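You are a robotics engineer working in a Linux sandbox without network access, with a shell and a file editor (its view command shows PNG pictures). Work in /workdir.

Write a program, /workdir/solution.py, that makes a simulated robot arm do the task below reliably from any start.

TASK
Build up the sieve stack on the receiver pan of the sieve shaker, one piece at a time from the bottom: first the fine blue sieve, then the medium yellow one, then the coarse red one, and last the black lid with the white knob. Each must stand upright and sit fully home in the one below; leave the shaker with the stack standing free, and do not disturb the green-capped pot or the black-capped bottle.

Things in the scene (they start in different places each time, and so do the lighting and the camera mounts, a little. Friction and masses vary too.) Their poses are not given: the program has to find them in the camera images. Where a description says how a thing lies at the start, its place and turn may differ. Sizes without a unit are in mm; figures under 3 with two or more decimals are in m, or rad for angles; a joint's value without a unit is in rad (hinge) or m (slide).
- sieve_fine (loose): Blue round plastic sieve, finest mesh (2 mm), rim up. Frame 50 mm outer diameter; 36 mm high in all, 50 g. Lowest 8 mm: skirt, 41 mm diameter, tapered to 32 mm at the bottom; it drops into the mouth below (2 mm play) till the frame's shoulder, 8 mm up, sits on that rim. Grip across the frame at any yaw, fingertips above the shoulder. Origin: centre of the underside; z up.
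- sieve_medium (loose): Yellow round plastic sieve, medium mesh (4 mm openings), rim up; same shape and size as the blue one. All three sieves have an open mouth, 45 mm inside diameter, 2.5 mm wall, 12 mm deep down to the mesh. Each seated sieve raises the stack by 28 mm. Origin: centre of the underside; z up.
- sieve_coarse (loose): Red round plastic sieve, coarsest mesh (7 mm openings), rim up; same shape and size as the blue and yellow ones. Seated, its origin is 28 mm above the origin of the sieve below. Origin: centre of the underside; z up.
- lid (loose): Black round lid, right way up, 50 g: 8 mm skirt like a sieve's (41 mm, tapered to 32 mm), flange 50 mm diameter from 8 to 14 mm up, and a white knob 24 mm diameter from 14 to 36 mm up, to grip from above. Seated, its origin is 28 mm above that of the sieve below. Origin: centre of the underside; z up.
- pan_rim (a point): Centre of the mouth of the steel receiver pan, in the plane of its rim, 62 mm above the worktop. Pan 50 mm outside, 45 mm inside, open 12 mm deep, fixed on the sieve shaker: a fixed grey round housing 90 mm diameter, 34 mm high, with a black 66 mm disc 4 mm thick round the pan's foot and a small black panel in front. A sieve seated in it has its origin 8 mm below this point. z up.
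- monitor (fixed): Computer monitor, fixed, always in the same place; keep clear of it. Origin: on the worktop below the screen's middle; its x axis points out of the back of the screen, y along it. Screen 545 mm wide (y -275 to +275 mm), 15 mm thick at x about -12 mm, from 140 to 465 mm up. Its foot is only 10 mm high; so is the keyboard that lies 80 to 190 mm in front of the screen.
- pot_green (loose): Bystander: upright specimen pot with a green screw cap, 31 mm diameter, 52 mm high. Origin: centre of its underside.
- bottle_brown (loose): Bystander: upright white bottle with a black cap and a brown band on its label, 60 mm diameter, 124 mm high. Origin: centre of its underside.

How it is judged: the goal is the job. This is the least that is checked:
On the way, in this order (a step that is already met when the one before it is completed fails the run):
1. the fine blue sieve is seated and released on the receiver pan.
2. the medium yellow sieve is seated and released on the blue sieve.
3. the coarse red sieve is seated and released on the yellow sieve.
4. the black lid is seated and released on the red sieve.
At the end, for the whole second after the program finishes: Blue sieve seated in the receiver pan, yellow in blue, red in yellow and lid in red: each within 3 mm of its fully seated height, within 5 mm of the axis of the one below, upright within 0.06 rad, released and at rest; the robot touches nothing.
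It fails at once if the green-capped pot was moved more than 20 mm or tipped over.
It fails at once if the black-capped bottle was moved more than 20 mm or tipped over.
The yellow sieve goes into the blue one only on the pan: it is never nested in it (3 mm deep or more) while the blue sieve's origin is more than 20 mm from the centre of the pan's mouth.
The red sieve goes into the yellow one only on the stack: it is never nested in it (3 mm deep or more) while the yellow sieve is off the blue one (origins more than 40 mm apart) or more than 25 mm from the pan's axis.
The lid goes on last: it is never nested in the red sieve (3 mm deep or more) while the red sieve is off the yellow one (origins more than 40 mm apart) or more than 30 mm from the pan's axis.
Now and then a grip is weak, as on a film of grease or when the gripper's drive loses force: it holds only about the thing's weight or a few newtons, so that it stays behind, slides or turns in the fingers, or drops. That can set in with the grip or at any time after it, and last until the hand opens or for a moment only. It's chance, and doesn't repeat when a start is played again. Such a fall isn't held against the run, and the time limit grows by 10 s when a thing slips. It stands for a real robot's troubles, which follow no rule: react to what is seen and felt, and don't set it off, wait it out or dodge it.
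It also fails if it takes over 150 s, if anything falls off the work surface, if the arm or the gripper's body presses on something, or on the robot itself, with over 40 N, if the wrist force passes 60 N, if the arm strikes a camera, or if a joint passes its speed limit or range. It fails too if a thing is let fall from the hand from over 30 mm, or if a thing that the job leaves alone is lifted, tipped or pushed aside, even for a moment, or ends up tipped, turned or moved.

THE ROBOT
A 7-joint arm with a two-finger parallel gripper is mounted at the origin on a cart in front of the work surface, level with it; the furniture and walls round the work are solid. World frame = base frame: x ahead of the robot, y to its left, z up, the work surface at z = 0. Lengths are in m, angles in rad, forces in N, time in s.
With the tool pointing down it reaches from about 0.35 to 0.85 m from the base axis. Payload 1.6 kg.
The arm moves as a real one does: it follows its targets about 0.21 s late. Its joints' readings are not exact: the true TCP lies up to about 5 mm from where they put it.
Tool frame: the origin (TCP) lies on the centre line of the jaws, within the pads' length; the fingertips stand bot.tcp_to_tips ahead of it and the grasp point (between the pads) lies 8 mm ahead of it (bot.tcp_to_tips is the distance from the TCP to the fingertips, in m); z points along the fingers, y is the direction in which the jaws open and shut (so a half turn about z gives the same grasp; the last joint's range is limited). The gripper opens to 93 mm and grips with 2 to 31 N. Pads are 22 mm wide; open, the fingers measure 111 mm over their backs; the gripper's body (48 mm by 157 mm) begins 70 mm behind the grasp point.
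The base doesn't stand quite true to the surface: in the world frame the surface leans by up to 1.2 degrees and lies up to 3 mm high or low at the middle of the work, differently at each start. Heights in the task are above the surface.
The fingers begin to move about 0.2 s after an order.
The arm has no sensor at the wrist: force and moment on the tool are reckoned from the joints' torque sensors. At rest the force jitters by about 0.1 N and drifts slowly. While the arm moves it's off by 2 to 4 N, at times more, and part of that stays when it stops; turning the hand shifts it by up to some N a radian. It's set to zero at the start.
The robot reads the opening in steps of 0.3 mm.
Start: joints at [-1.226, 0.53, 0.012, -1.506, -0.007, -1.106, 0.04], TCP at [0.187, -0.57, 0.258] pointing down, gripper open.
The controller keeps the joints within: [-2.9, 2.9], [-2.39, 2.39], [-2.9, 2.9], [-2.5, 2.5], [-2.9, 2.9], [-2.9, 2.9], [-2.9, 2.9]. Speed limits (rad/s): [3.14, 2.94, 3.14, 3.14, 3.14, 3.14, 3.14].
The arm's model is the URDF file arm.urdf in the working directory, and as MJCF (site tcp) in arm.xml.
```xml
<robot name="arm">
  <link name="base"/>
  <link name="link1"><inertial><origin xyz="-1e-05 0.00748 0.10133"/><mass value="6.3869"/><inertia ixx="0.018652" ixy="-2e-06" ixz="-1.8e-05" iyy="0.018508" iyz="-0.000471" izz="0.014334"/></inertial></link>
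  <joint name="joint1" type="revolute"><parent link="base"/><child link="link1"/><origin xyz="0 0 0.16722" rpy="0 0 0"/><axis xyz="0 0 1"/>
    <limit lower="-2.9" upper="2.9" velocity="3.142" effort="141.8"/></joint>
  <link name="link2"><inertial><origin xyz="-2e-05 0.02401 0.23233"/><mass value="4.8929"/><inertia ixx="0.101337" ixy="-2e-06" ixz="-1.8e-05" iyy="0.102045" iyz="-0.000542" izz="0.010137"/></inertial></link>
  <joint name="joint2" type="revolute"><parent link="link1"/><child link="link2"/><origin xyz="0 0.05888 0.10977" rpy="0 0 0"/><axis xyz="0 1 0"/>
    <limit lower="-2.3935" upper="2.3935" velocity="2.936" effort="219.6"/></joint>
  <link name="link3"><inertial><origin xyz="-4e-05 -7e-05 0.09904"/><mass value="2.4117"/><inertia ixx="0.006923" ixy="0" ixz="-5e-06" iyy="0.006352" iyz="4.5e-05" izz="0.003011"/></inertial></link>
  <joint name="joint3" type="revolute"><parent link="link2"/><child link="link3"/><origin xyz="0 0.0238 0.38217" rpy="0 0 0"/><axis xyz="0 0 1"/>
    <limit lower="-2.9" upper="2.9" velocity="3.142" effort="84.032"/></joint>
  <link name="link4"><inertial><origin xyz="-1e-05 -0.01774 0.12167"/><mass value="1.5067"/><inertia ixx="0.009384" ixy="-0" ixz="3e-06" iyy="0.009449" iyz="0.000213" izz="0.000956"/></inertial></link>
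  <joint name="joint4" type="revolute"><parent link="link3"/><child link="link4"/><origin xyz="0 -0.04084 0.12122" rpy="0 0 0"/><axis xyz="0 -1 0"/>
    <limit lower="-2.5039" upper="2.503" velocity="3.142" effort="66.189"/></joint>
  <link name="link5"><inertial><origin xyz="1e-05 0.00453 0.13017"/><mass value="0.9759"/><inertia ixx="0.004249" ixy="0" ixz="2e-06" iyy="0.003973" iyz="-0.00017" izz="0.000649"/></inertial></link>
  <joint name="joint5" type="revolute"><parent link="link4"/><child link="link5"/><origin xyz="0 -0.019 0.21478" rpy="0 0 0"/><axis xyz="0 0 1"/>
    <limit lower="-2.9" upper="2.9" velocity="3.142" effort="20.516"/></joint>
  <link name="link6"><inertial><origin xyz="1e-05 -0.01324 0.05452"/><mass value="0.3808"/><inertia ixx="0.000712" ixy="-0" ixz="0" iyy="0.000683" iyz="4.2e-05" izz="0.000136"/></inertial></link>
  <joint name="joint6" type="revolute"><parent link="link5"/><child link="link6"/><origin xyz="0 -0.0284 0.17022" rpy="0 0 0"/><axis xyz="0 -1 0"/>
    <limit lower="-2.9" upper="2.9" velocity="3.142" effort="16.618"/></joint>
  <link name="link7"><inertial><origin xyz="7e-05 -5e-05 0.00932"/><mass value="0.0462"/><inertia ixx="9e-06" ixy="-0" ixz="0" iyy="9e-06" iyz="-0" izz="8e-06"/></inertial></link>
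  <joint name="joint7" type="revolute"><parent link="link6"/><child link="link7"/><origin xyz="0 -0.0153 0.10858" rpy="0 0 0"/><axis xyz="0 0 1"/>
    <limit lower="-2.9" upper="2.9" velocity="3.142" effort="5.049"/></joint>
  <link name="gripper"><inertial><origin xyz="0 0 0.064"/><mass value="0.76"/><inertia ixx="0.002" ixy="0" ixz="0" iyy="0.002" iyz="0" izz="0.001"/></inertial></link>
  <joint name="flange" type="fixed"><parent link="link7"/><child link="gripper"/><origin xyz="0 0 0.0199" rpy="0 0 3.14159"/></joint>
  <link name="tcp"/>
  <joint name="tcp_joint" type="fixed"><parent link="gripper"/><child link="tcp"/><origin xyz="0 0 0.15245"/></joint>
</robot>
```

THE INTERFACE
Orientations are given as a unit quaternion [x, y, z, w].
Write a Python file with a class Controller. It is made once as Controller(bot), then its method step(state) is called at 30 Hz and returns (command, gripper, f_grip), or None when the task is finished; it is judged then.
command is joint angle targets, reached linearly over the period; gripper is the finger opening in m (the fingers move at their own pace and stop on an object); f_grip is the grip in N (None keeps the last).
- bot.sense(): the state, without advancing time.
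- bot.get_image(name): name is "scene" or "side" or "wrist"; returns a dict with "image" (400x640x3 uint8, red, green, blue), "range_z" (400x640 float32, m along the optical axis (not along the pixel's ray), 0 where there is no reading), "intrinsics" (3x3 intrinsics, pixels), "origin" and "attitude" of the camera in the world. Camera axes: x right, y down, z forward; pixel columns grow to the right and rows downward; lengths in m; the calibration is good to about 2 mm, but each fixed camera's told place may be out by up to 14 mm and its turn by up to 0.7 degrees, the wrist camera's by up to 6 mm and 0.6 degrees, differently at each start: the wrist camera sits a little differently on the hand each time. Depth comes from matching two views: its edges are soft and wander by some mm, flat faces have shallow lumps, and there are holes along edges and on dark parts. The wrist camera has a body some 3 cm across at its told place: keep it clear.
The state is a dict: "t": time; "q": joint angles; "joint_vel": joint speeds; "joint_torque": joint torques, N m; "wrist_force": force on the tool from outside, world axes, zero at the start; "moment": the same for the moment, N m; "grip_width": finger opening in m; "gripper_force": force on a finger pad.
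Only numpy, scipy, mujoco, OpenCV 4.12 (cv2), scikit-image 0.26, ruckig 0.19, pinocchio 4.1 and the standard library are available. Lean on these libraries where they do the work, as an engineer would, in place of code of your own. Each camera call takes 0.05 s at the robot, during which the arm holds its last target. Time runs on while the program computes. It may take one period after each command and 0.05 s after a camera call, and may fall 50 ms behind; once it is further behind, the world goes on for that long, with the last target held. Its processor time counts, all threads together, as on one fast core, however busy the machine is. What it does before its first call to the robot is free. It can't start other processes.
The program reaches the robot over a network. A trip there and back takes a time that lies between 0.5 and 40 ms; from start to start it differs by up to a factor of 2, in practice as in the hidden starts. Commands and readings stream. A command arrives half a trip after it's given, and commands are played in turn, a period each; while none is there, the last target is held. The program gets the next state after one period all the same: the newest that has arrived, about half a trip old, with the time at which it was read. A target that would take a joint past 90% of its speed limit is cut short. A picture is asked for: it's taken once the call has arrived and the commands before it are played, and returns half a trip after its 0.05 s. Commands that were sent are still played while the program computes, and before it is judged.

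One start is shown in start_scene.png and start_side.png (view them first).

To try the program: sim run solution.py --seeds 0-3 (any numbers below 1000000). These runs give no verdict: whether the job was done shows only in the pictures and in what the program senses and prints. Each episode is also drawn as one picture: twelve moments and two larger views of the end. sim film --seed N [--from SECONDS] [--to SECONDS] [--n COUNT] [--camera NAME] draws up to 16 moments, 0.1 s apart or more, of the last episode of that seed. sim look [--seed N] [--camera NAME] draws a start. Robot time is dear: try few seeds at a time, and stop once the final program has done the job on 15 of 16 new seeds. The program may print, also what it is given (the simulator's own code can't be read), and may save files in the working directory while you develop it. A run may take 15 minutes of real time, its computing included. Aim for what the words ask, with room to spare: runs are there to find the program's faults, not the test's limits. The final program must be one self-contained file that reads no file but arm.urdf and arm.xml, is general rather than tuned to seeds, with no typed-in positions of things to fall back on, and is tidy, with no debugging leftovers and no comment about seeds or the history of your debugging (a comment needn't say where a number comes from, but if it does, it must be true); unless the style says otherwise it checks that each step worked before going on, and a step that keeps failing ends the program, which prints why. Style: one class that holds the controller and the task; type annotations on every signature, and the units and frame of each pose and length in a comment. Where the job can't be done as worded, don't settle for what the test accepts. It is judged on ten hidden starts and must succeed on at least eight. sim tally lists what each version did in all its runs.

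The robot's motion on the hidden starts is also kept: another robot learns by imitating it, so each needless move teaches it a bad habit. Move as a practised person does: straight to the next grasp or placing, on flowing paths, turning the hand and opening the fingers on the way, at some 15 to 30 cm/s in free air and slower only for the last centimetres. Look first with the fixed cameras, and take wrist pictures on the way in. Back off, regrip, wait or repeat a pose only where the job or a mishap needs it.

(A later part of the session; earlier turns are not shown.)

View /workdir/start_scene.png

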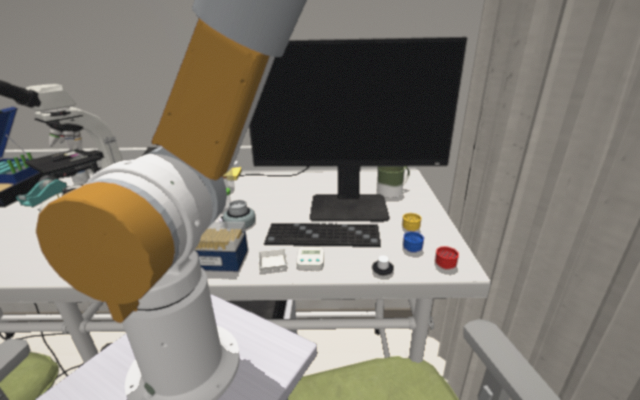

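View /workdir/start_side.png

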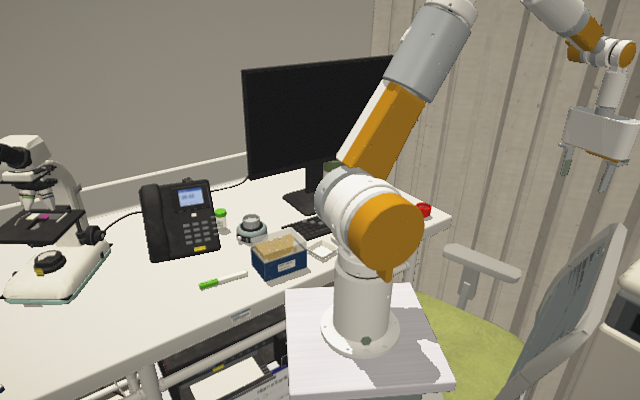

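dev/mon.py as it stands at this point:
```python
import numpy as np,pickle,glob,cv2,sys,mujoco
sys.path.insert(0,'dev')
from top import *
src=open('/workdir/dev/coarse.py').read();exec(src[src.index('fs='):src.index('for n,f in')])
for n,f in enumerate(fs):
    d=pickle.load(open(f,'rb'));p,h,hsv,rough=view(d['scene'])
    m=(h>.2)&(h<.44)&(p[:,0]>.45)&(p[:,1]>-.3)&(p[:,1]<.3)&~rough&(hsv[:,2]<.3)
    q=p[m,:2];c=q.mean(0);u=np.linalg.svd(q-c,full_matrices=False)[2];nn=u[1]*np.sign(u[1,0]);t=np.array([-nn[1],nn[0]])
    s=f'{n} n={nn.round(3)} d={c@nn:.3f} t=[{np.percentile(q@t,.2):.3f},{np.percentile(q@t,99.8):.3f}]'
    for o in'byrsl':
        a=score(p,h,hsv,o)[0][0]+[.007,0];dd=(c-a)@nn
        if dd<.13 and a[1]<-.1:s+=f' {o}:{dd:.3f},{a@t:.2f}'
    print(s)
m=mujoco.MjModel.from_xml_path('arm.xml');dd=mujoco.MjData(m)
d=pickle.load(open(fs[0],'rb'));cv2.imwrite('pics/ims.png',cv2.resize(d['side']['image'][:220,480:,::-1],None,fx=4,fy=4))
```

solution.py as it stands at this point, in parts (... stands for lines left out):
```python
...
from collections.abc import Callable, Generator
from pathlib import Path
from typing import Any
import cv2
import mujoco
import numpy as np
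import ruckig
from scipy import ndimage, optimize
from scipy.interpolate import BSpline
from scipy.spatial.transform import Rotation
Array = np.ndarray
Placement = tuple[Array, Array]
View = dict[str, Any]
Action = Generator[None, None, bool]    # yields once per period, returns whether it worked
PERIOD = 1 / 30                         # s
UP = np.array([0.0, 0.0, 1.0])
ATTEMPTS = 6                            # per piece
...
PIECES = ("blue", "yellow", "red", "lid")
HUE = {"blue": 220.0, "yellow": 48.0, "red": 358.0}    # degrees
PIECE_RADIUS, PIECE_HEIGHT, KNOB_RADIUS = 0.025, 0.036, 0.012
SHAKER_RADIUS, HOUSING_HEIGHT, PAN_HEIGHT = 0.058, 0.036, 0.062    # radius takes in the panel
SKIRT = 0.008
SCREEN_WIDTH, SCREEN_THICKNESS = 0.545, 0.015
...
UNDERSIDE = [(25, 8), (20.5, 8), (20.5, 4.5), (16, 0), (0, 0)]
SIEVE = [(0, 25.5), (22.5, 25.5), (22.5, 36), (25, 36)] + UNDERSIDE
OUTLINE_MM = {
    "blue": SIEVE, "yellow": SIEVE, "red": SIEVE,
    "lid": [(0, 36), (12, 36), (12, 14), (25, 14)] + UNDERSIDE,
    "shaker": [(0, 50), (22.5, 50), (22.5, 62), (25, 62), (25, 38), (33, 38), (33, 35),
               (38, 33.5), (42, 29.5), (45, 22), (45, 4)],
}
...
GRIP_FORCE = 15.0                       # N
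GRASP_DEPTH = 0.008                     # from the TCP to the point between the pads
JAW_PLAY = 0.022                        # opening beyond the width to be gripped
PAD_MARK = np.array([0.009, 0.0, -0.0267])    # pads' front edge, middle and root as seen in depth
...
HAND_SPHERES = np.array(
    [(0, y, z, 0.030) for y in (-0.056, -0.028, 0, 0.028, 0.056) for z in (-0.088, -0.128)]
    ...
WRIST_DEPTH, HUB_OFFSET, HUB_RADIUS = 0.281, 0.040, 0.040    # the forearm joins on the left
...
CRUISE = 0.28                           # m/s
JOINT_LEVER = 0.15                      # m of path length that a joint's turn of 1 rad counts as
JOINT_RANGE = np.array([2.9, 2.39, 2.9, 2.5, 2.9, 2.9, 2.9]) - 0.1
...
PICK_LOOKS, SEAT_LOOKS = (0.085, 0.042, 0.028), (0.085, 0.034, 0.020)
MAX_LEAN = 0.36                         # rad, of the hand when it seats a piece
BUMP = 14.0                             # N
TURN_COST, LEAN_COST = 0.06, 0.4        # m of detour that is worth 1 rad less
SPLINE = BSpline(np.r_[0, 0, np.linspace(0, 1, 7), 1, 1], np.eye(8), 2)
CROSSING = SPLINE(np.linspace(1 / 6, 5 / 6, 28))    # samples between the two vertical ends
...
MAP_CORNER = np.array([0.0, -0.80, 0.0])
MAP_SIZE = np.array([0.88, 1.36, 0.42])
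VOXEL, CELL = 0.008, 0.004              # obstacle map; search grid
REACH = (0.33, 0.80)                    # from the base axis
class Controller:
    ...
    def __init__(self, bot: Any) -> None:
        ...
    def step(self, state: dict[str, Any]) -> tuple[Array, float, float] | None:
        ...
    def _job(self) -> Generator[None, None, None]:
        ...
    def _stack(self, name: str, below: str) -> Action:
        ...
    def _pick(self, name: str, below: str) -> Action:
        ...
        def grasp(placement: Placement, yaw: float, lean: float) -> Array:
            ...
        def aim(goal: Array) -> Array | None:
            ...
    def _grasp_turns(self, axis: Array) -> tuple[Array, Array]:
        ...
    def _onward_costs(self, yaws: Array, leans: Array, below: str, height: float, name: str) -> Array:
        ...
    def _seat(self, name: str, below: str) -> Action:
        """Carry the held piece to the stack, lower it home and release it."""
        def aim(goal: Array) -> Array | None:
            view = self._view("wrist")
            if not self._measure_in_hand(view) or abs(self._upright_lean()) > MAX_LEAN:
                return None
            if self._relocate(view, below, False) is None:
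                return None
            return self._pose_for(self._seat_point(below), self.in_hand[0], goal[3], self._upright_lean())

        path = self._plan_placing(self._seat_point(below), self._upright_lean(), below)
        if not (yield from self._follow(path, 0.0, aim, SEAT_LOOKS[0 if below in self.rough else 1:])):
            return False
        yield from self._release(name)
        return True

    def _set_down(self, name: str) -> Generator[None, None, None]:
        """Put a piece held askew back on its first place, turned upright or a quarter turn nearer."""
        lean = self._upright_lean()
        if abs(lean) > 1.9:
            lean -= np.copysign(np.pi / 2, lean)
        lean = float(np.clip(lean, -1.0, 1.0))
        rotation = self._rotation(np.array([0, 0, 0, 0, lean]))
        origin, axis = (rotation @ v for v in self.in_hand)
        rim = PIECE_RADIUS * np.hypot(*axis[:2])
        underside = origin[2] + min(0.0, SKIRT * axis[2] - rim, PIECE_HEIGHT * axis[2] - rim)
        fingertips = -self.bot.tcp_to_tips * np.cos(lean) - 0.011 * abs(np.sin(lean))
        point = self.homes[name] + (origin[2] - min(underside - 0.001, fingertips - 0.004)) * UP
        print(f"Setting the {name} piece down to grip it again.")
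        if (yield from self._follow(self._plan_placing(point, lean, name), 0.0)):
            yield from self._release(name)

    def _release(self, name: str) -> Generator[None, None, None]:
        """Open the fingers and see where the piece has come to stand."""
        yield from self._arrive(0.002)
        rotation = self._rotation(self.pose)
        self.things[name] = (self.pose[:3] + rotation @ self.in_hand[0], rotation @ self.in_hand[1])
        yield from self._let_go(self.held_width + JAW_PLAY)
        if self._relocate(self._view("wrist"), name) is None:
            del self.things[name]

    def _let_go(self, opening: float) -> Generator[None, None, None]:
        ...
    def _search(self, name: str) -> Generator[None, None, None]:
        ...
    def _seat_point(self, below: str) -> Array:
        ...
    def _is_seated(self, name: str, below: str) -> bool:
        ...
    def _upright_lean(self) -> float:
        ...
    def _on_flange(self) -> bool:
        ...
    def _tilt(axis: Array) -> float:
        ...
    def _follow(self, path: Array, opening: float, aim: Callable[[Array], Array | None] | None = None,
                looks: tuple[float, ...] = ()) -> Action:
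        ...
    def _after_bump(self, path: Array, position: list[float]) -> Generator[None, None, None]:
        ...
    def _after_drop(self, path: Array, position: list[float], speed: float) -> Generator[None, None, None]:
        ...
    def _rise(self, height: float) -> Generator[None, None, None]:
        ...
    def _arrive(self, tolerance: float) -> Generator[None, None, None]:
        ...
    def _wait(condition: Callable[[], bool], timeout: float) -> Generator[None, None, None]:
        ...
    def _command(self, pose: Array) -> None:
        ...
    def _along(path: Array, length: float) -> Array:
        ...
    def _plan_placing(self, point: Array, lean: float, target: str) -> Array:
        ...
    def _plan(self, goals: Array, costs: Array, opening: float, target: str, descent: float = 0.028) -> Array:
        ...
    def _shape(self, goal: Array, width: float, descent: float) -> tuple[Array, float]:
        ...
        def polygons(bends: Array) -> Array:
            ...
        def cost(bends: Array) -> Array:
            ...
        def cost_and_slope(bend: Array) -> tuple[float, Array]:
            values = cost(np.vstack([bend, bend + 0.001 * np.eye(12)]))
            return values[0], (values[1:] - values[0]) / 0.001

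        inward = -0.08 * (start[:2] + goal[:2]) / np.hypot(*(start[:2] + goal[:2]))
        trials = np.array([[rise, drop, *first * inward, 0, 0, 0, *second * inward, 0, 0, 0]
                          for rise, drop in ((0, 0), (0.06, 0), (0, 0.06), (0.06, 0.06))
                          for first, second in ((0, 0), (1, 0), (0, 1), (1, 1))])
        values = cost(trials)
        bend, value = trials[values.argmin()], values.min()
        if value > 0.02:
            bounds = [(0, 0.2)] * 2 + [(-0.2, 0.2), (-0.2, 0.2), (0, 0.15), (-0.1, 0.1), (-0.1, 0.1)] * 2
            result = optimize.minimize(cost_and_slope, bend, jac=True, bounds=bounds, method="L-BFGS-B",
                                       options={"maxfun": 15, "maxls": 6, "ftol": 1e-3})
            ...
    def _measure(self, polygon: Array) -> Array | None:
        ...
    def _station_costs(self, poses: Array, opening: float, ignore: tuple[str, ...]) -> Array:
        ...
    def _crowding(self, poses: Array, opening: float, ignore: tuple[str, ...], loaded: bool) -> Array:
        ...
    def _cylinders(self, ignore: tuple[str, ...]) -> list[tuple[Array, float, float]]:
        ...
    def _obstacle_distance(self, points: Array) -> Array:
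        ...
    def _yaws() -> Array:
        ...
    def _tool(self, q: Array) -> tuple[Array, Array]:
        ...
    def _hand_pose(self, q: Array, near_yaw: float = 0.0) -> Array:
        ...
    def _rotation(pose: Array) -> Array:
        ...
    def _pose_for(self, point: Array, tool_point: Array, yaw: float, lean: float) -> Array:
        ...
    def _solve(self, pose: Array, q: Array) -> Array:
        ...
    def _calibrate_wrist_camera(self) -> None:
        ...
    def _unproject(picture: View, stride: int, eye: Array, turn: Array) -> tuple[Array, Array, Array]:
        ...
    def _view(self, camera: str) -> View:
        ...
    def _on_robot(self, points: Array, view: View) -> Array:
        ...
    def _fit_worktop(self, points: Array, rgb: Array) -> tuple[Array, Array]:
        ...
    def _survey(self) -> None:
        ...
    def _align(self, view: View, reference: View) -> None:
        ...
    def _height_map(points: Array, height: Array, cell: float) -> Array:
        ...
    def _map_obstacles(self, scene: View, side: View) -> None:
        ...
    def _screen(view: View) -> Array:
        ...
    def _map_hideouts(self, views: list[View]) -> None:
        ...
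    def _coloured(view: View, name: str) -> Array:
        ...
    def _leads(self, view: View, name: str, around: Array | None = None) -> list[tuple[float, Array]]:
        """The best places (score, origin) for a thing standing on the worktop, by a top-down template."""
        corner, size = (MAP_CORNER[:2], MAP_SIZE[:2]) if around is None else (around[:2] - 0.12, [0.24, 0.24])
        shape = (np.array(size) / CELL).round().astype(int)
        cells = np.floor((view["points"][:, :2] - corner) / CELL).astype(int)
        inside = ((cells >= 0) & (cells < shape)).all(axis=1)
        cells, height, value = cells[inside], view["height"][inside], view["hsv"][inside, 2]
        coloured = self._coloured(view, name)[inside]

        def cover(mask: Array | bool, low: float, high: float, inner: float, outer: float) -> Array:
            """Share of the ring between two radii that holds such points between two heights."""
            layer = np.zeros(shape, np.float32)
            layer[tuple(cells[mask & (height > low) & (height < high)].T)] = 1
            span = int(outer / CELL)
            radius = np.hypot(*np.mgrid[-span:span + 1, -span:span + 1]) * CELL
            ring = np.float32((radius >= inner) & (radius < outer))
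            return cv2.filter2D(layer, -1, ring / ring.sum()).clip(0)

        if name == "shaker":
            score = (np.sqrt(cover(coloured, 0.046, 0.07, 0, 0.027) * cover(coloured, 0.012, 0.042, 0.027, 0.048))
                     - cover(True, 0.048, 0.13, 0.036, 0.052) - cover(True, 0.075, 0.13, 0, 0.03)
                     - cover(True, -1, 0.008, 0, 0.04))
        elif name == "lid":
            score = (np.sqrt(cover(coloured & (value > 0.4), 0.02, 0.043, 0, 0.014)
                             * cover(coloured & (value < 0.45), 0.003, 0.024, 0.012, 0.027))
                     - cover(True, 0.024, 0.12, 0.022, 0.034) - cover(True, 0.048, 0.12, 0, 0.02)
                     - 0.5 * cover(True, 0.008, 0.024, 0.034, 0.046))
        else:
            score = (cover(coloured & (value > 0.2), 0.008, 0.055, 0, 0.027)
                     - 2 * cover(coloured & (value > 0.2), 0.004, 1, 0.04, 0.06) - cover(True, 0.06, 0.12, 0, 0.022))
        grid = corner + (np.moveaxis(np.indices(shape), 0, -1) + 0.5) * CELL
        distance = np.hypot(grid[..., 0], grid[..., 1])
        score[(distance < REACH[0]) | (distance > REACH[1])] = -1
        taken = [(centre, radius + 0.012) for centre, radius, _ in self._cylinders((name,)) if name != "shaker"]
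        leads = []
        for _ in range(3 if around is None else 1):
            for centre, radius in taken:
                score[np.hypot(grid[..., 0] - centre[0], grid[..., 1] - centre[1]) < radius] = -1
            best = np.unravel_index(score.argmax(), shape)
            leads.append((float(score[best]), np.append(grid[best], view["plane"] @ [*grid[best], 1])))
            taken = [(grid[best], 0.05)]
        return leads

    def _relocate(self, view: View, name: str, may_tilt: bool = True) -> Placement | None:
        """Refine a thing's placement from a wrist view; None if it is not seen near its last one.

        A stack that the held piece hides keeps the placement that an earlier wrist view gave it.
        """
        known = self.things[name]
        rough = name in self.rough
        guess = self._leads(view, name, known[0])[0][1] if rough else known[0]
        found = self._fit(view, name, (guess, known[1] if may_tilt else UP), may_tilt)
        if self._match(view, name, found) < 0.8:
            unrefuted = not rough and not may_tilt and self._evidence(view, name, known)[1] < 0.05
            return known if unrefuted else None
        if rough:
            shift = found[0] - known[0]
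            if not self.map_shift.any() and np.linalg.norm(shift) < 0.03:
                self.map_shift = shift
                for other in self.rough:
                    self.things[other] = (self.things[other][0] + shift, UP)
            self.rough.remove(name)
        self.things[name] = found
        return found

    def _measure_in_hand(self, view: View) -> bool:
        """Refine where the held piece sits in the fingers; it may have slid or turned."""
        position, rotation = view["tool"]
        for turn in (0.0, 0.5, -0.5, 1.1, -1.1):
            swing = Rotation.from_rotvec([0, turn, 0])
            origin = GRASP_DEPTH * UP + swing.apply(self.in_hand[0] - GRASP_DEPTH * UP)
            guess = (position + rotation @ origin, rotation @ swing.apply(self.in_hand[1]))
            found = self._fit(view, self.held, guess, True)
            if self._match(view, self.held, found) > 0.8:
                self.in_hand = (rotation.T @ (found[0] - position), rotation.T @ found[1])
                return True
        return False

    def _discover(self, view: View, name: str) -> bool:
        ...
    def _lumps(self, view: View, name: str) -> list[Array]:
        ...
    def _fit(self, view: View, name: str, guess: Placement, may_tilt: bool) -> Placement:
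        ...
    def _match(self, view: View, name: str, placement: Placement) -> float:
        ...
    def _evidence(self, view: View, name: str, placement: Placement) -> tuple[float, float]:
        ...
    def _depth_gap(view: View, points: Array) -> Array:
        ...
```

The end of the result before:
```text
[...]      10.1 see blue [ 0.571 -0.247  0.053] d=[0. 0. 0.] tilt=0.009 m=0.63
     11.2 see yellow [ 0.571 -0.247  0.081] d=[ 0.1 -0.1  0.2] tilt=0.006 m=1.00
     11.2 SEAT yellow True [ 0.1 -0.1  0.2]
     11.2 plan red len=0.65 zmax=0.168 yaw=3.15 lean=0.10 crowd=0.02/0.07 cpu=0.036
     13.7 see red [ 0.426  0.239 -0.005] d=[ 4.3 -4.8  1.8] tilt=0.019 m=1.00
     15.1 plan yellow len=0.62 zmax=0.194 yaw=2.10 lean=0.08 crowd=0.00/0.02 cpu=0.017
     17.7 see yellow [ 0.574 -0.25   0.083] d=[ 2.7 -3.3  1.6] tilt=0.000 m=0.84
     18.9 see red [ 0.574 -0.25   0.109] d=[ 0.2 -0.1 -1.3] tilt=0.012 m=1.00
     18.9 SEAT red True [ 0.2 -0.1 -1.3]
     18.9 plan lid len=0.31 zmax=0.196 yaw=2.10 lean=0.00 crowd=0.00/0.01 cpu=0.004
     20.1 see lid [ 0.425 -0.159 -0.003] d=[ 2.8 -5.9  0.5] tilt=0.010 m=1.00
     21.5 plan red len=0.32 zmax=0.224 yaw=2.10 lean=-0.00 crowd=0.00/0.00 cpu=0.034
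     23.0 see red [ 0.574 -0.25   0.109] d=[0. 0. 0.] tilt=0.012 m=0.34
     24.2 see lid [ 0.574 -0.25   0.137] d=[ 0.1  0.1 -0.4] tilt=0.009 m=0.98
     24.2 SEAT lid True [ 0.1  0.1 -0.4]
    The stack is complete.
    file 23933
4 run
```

```bash
cd /workdir; python - <<'E'
s=open('solution.py').read()
def rep(a,b):
    global s
    assert s.count(a)==1,a
    s=s.replace(a,b)
def between(a,b,new):
    global s
    i=s.index(a);j=s.index(b,i);s=s[:i]+new+s[j:]
between('''        """Refine a thing's placement from a wrist view''',"        if rough:",'''        """Refine a thing's placement from a wrist view; None if it is not seen near its last one."""
        known = self.things[name]
        rough = name in self.rough
        guesses = [self._leads(view, name, known[0])[0][1], known[0]] if rough else [known[0]]
        for guess in guesses:
            found = self._fit(view, name, (guess, known[1] if may_tilt else UP), may_tilt)
            if self._match(view, name, found) > 0.8:
                break
        else:
            return None
''')
rep('''    def _measure_in_hand(''','''    def _relocate_stack(self, view: View, top: str) -> bool:
        """Refine the stack up to `top`; where the held piece hides it, it goes with the shaker."""
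        before = self.things["shaker"][0]
        shaker = self._relocate(view, "shaker", False)
        if top == "shaker":
            return shaker is not None
        if shaker is not None:
            for name in PIECES[:PIECES.index(top) + 1]:
                self.things[name] = (self.things[name][0] + shaker[0] - before, UP)
        confirmed, missing = self._evidence(view, top, self.things[top])
        if confirmed + missing < 0.25 and missing < 0.05 and shaker is not None:
            return True
        return self._relocate(view, top, False) is not None

    def _measure_in_hand(''')
rep('''            if self._relocate(view, below, False) is None:''','''            if not self._relocate_stack(view, below):''')
rep('''        cells, height, value = cells[inside]''','''        if self.held:
            inside &= ~self._coloured(view, self.held)
        cells, height, value = cells[inside]''')
rep('"maxfun": 15','"maxfun": 30')
rep("((0, 0), (1, 0), (0, 1), (1, 1))","((0, 0), (1, 0), (0, 1), (1, 1), (2, 2))")
rep('''        yield from self._release(name)
        return True
''','''        yield from self._release(name, below)
        return True
''')
rep('''            yield from self._release(name)
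''','''            yield from self._release(name, None)
''')
rep("def _release(self, name: str)","def _release(self, name: str, below: str | None)")
rep('''        if self._relocate(self._view("wrist"), name) is None:
            del''','''        view = self._view("wrist")
        if below is not None:
            self._relocate_stack(view, below)
        if self._relocate(view, name) is None:
            del''')
open('solution.py','w').write(s)
E
cat > dev/tip.py <<'E'
import sys
sys.path.insert(0,'/workdir/dev')
from trace_base import *
import trace_base as T
CASES=eval(open('/workdir/dev/case.txt').read())
class Controller(T.Controller):
    def _stack(s,name,below):
        n=CASES.pop(name,0)
        for k in range(n):
            s.p('=== TIPPING',name)
            ax=s.things[name][1]
            if k==0: tr=np.array([(y,.78) for y in s._yaws()])
            else:
                h=np.arctan2(ax[1],ax[0]);tr=np.array([(h+j*np.pi,-(-1)**j*.78) for j in range(-2,3)])
            s._grasp_turns=lambda a:(tr,0*tr[:,1]);s._onward_costs=lambda *a:0
            ok=yield from s._pick(name,below)
            del s._grasp_turns,s._onward_costs
            l=-s.pose[4];s._upright_lean=lambda:l
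            yield from s._set_down(name)
            del s._upright_lean
            yield from s._wait(lambda:False,.6)
            s.things.pop(name,None)
            yield from s._search(name)
        if n:s.p('=== TIPPED')
        return (yield from super()._stack(name,below))
E
ln -sf trace.py dev/trace_base.py; echo "{'blue':1,'lid':1}" > dev/case.txt;  sim run dev/tip.py --seeds 1,4 > run3.txt;  grep -vE "printed|drawn|see shaker" run3.txt | cut -c1-150
```

```text
seed 1: stopped at 50.21 s: the program stopped with an error, or used up its computing time (50.21 s, 0.64 s of it while the program computed)
  peaks (forces smoothed over 0.04 s; joint_speed as a share of its limit): {'wrist_N': 5.0, 'joint_speed': 0.63}
    Traceback (most recent call last):
      File "/workdir/dev/trace_base.py", line 34, in step
        pickle.dump((s.log,s.bot.pics),open(f'/workdir/data/t{k}.pkl','wb'))
        ~~~~~~~~~~~^^^^^^^^^^^^^^^^^^^^^^^^^^^^^^^^^^^^^^^^^^^^^^^^^^^^^^^^^
    OSError: [Errno 27] File too large
      0.0 === TIPPING blue
      0.0 plan blue len=0.53 zmax=0.257 yaw=-1.20 lean=0.78 crowd=0.00/0.70 cpu=0.036
      2.7 see blue [ 0.406 -0.175  0.004] d=[-6.2  4.7  6.8] tilt=0.039 m=1.00
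    Setting the blue piece down to grip it again.
      4.0 plan blue len=0.58 zmax=0.092 yaw=1.05 lean=-0.78 crowd=0.00/0.00 cpu=0.036
      7.6 see blue [ 0.405 -0.178  0.025] d=[-0.3 -3.4 -3.9] tilt=1.556 m=1.00
      8.3 discover blue (array([ 0.405, -0.178,  0.025]), array([-0.496, -0.868,  0.027]))
      8.3 === TIPPED
      8.3 plan blue len=0.15 zmax=0.108 yaw=1.05 lean=-0.77 crowd=0.00/0.03 cpu=0.012
      9.0 see blue [ 0.405 -0.178  0.025] d=[ 0.3  0.2 -0.1] tilt=1.546 m=0.98
    Setting the blue piece down to grip it again.
     10.4 plan blue len=0.44 zmax=0.088 yaw=1.05 lean=0.77 crowd=0.00/0.00 cpu=0.004
     13.5 see blue [ 0.404 -0.177  0.003] d=[-1.6 -2.  -1.8] tilt=0.043 m=1.00
     13.5 plan blue len=0.27 zmax=0.097 yaw=1.05 lean=0.00 crowd=0.00/0.00 cpu=0.008
     14.6 see blue [ 0.404 -0.178  0.002] d=[-0.6 -0.5 -0.8] tilt=0.033 m=1.00
     15.9 plan shaker len=0.52 zmax=0.148 yaw=1.05 lean=-0.03 crowd=0.00/0.00 cpu=0.004
     17.9 hand True [-0.2 -1.1 36.1] [ 0.019  0.029 -0.999]
     18.2 hand True [ 0.  -0.8 36. ] [ 0.009  0.022 -1.   ]
     19.4 see blue [0.345 0.246 0.056] d=[-0.2  0.   0. ] tilt=0.032 m=1.00
     19.4 SEAT blue True [-0.8 -0.5  0.1]
     19.4 plan yellow len=0.65 zmax=0.145 yaw=1.50 lean=0.00 crowd=0.00/0.00 cpu=0.052
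     21.9 see yellow [ 0.604 -0.243 -0.002] d=[-1.7 -2.5 -2.4] tilt=0.021 m=1.00
     23.3 plan blue len=0.64 zmax=0.169 yaw=1.50 lean=-0.00 crowd=0.00/0.00 cpu=0.004
     26.0 hand True [-0.9 -1.  35.6] [ 0.015  0.028 -1.   ]
     26.0 see blue [0.346 0.244 0.056] d=[ 1.1 -0.5 -0. ] tilt=0.000 m=1.00
     27.1 see yellow [0.346 0.244 0.084] d=[ 0.3 -0.2  0.5] tilt=0.028 m=1.00
     27.1 SEAT yellow True [-0.1 -0.3  0.4]
     27.1 plan red len=0.60 zmax=0.172 yaw=1.50 lean=0.00 crowd=0.00/0.00 cpu=0.008
     29.4 see red [ 0.504 -0.228 -0.   ] d=[ 0.1 -3.9 -2.3] tilt=0.014 m=1.00
     30.8 plan yellow len=0.59 zmax=0.197 yaw=1.50 lean=-0.01 crowd=0.00/0.00 cpu=0.008
     33.2 hand True [-0.5 -1.  35.3] [ 0.012  0.029 -1.   ]
     33.2 see yellow [0.346 0.244 0.084] d=[ 0.7 -0.2 -0.2] tilt=0.000 m=1.00
     34.4 see red [0.346 0.244 0.112] d=[ 0.1 -0.2  0.4] tilt=0.025 m=1.00
     34.4 SEAT red True [-0.4 -0.2  0.3]
     34.4 === TIPPING lid
     34.4 plan lid len=0.68 zmax=0.199 yaw=1.50 lean=0.78 crowd=0.00/0.00 cpu=0.008
     37.0 see lid [ 0.52 -0.31  0.  ] d=[-2.  -2.8 -0.8] tilt=0.032 m=0.90
    Setting the lid piece down to grip it again.
     38.4 plan lid len=0.43 zmax=0.089 yaw=0.75 lean=-0.78 crowd=0.00/0.00 cpu=0.004
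     41.4 see lid [ 0.518 -0.313  0.025] d=[-2.1 -3.2 -1.4] tilt=1.700 m=0.98
     42.1 discover lid (array([ 0.518, -0.313,  0.025]), array([-0.715, -0.681, -0.156]))
     42.1 === TIPPED
     42.1 plan lid len=0.16 zmax=0.104 yaw=0.76 lean=-1.02 crowd=0.00/0.02 cpu=0.004
     42.8 see lid None
     43.1 see lid None
     43.6 see lid None
    The wrist camera does not confirm the goal.
     43.6 plan lid len=0.13 zmax=0.104 yaw=0.76 lean=-1.02 crowd=0.00/0.02 cpu=0.004
     44.2 see lid None
     44.5 see lid None
     44.9 see lid None
    The wrist camera does not confirm the goal.
     44.9 plan lid len=0.13 zmax=0.104 yaw=0.76 lean=-1.02 crowd=0.00/0.02 cpu=0.008
     45.5 see lid None
     45.8 see lid None
     46.2 see lid None
    The wrist camera does not confirm the goal.
     46.2 plan lid len=0.13 zmax=0.104 yaw=0.76 lean=-1.02 crowd=0.00/0.02 cpu=0.004
     46.8 see lid None
     47.1 see lid None
     47.5 see lid None
    The wrist camera does not confirm the goal.
     47.5 plan lid len=0.13 zmax=0.104 yaw=0.76 lean=-1.02 crowd=0.00/0.02 cpu=0.008
     48.0 see lid None
     48.4 see lid None
     48.8 see lid None
    The wrist camera does not confirm the goal.
     48.8 plan lid len=0.13 zmax=0.104 yaw=0.76 lean=-1.02 crowd=0.00/0.02 cpu=0.008
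     49.4 see lid None
     49.7 see lid None
     50.1 see lid None
    The wrist camera does not confirm the goal.
    Stopped: the lid piece is not seated after 6 attempts
    file 19369
seed 4: ran (44.61 s, 0.74 s of it while the program computed)
  peaks (forces smoothed over 0.04 s; joint_speed as a share of its limit): {'wrist_N': 4.58, 'joint_speed': 0.65}
      0.0 === TIPPING blue
      0.0 plan blue len=0.54 zmax=0.257 yaw=-2.10 lean=0.78 crowd=0.00/0.69 cpu=0.008
      2.7 see blue [ 0.514 -0.225  0.006] d=[7.8 1.  0.2] tilt=0.006 m=1.00
    Setting the blue piece down to grip it again.
      4.1 plan blue len=0.63 zmax=0.094 yaw=1.05 lean=-0.78 crowd=0.01/0.00 cpu=0.018
      7.8 see blue [ 0.522 -0.22   0.022] d=[ 7.3  5.5 -9.3] tilt=1.206 m=1.00
      8.5 discover blue (array([ 0.535, -0.195,  0.002]), array([0.006, 0.007, 1.   ]))
      8.5 === TIPPED
      8.5 plan blue len=0.42 zmax=0.090 yaw=-0.15 lean=0.10 crowd=0.00/0.00 cpu=0.060
     10.3 see blue [ 0.534 -0.194  0.002] d=[-1.5  1.3 -0.2] tilt=0.020 m=1.00
     11.7 plan shaker len=0.42 zmax=0.148 yaw=-2.25 lean=0.08 crowd=0.00/0.00 cpu=0.023
     13.2 hand True [ 1.9 -0.3 35. ] [-0.079  0.    -0.997]
     13.7 hand True [ 1.9  0.1 35. ] [-0.078 -0.005 -0.997]
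     14.8 see blue [ 0.629 -0.208  0.056] d=[ 0.3 -0.3 -0.4] tilt=0.006 m=1.00
     14.8 SEAT blue True [ 0.4  0.2 -0.3]
     14.8 plan yellow len=0.29 zmax=0.145 yaw=-2.25 lean=0.10 crowd=0.00/0.00 cpu=0.008
     16.0 see yellow [ 0.473 -0.31   0.004] d=[ 0.3 -2.2 -3. ] tilt=0.013 m=1.00
     17.4 plan blue len=0.29 zmax=0.169 yaw=-2.25 lean=0.11 crowd=0.00/0.00 cpu=0.004
     18.8 hand True [ 2.4 -0.1 35.2] [-0.095 -0.007 -0.995]
     20.0 see yellow [ 0.629 -0.207  0.084] d=[0.2 0.1 0.1] tilt=0.011 m=1.00
     20.0 SEAT yellow True [-0.   0.4  0. ]
     20.0 plan red len=0.59 zmax=0.171 yaw=-2.10 lean=0.10 crowd=0.00/0.00 cpu=0.008
     22.3 see red [0.375 0.205 0.004] d=[-0.7 -3.4 -1.9] tilt=0.008 m=1.00
     23.7 plan yellow len=0.58 zmax=0.196 yaw=-2.10 lean=0.10 crowd=0.00/0.00 cpu=0.004
     26.1 hand True [ 1.9 -0.  35.8] [-0.096 -0.01  -0.995]
     26.1 see yellow [ 0.629 -0.207  0.084] d=[ 0.1 -0.2  0.2] tilt=0.000 m=1.00
     27.3 see red [ 0.629 -0.207  0.112] d=[-0.1  0.1  0.1] tilt=0.018 m=1.00
     27.3 SEAT red True [-0.1  0.4 -0. ]
     27.3 === TIPPING lid
     27.3 plan lid len=0.37 zmax=0.198 yaw=-2.10 lean=0.78 crowd=0.00/0.00 cpu=0.008
     28.8 see lid [ 0.387 -0.174  0.006] d=[-0.9  0.6 -2. ] tilt=0.017 m=0.98
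    Setting the lid piece down to grip it again.
     30.1 plan lid len=0.67 zmax=0.094 yaw=1.20 lean=-0.78 crowd=0.00/0.00 cpu=0.037
     34.0 see lid [ 0.384 -0.177  0.03 ] d=[-2.9 -3.1 -2. ] tilt=1.662 m=0.98
     34.7 discover lid (array([ 0.384, -0.177,  0.03 ]), array([-0.361, -0.926, -0.107]))
     34.7 === TIPPED
     34.7 plan lid len=0.15 zmax=0.110 yaw=1.20 lean=-0.79 crowd=0.00/0.02 cpu=0.012
     35.6 see lid None
     35.9 see lid None
     36.4 see lid None
    The wrist camera does not confirm the goal.
     36.4 plan lid len=0.12 zmax=0.110 yaw=1.20 lean=-0.79 crowd=0.00/0.02 cpu=0.012
     36.9 see lid None
     37.3 see lid None
     37.7 see lid None
    The wrist camera does not confirm the goal.
     37.7 plan lid len=0.12 zmax=0.110 yaw=1.20 lean=-0.79 crowd=0.00/0.02 cpu=0.012
     38.3 see lid None
     38.6 see lid None
     39.1 see lid None
    The wrist camera does not confirm the goal.
     39.1 plan lid len=0.12 zmax=0.110 yaw=1.20 lean=-0.79 crowd=0.00/0.02 cpu=0.008
     39.6 see lid None
     40.0 see lid None
     40.4 see lid None
    The wrist camera does not confirm the goal.
     40.4 plan lid len=0.12 zmax=0.110 yaw=1.20 lean=-0.79 crowd=0.00/0.02 cpu=0.012
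     41.0 see lid None
     41.3 see lid None
     41.8 see lid None
    The wrist camera does not confirm the goal.
     41.8 plan lid len=0.12 zmax=0.110 yaw=1.20 lean=-0.79 crowd=0.00/0.02 cpu=0.012
     42.3 see lid None
     42.7 see lid None
     43.1 see lid None
    The wrist camera does not confirm the goal.
    Stopped: the lid piece is not seated after 6 attempts
    file 20472
2 run
```

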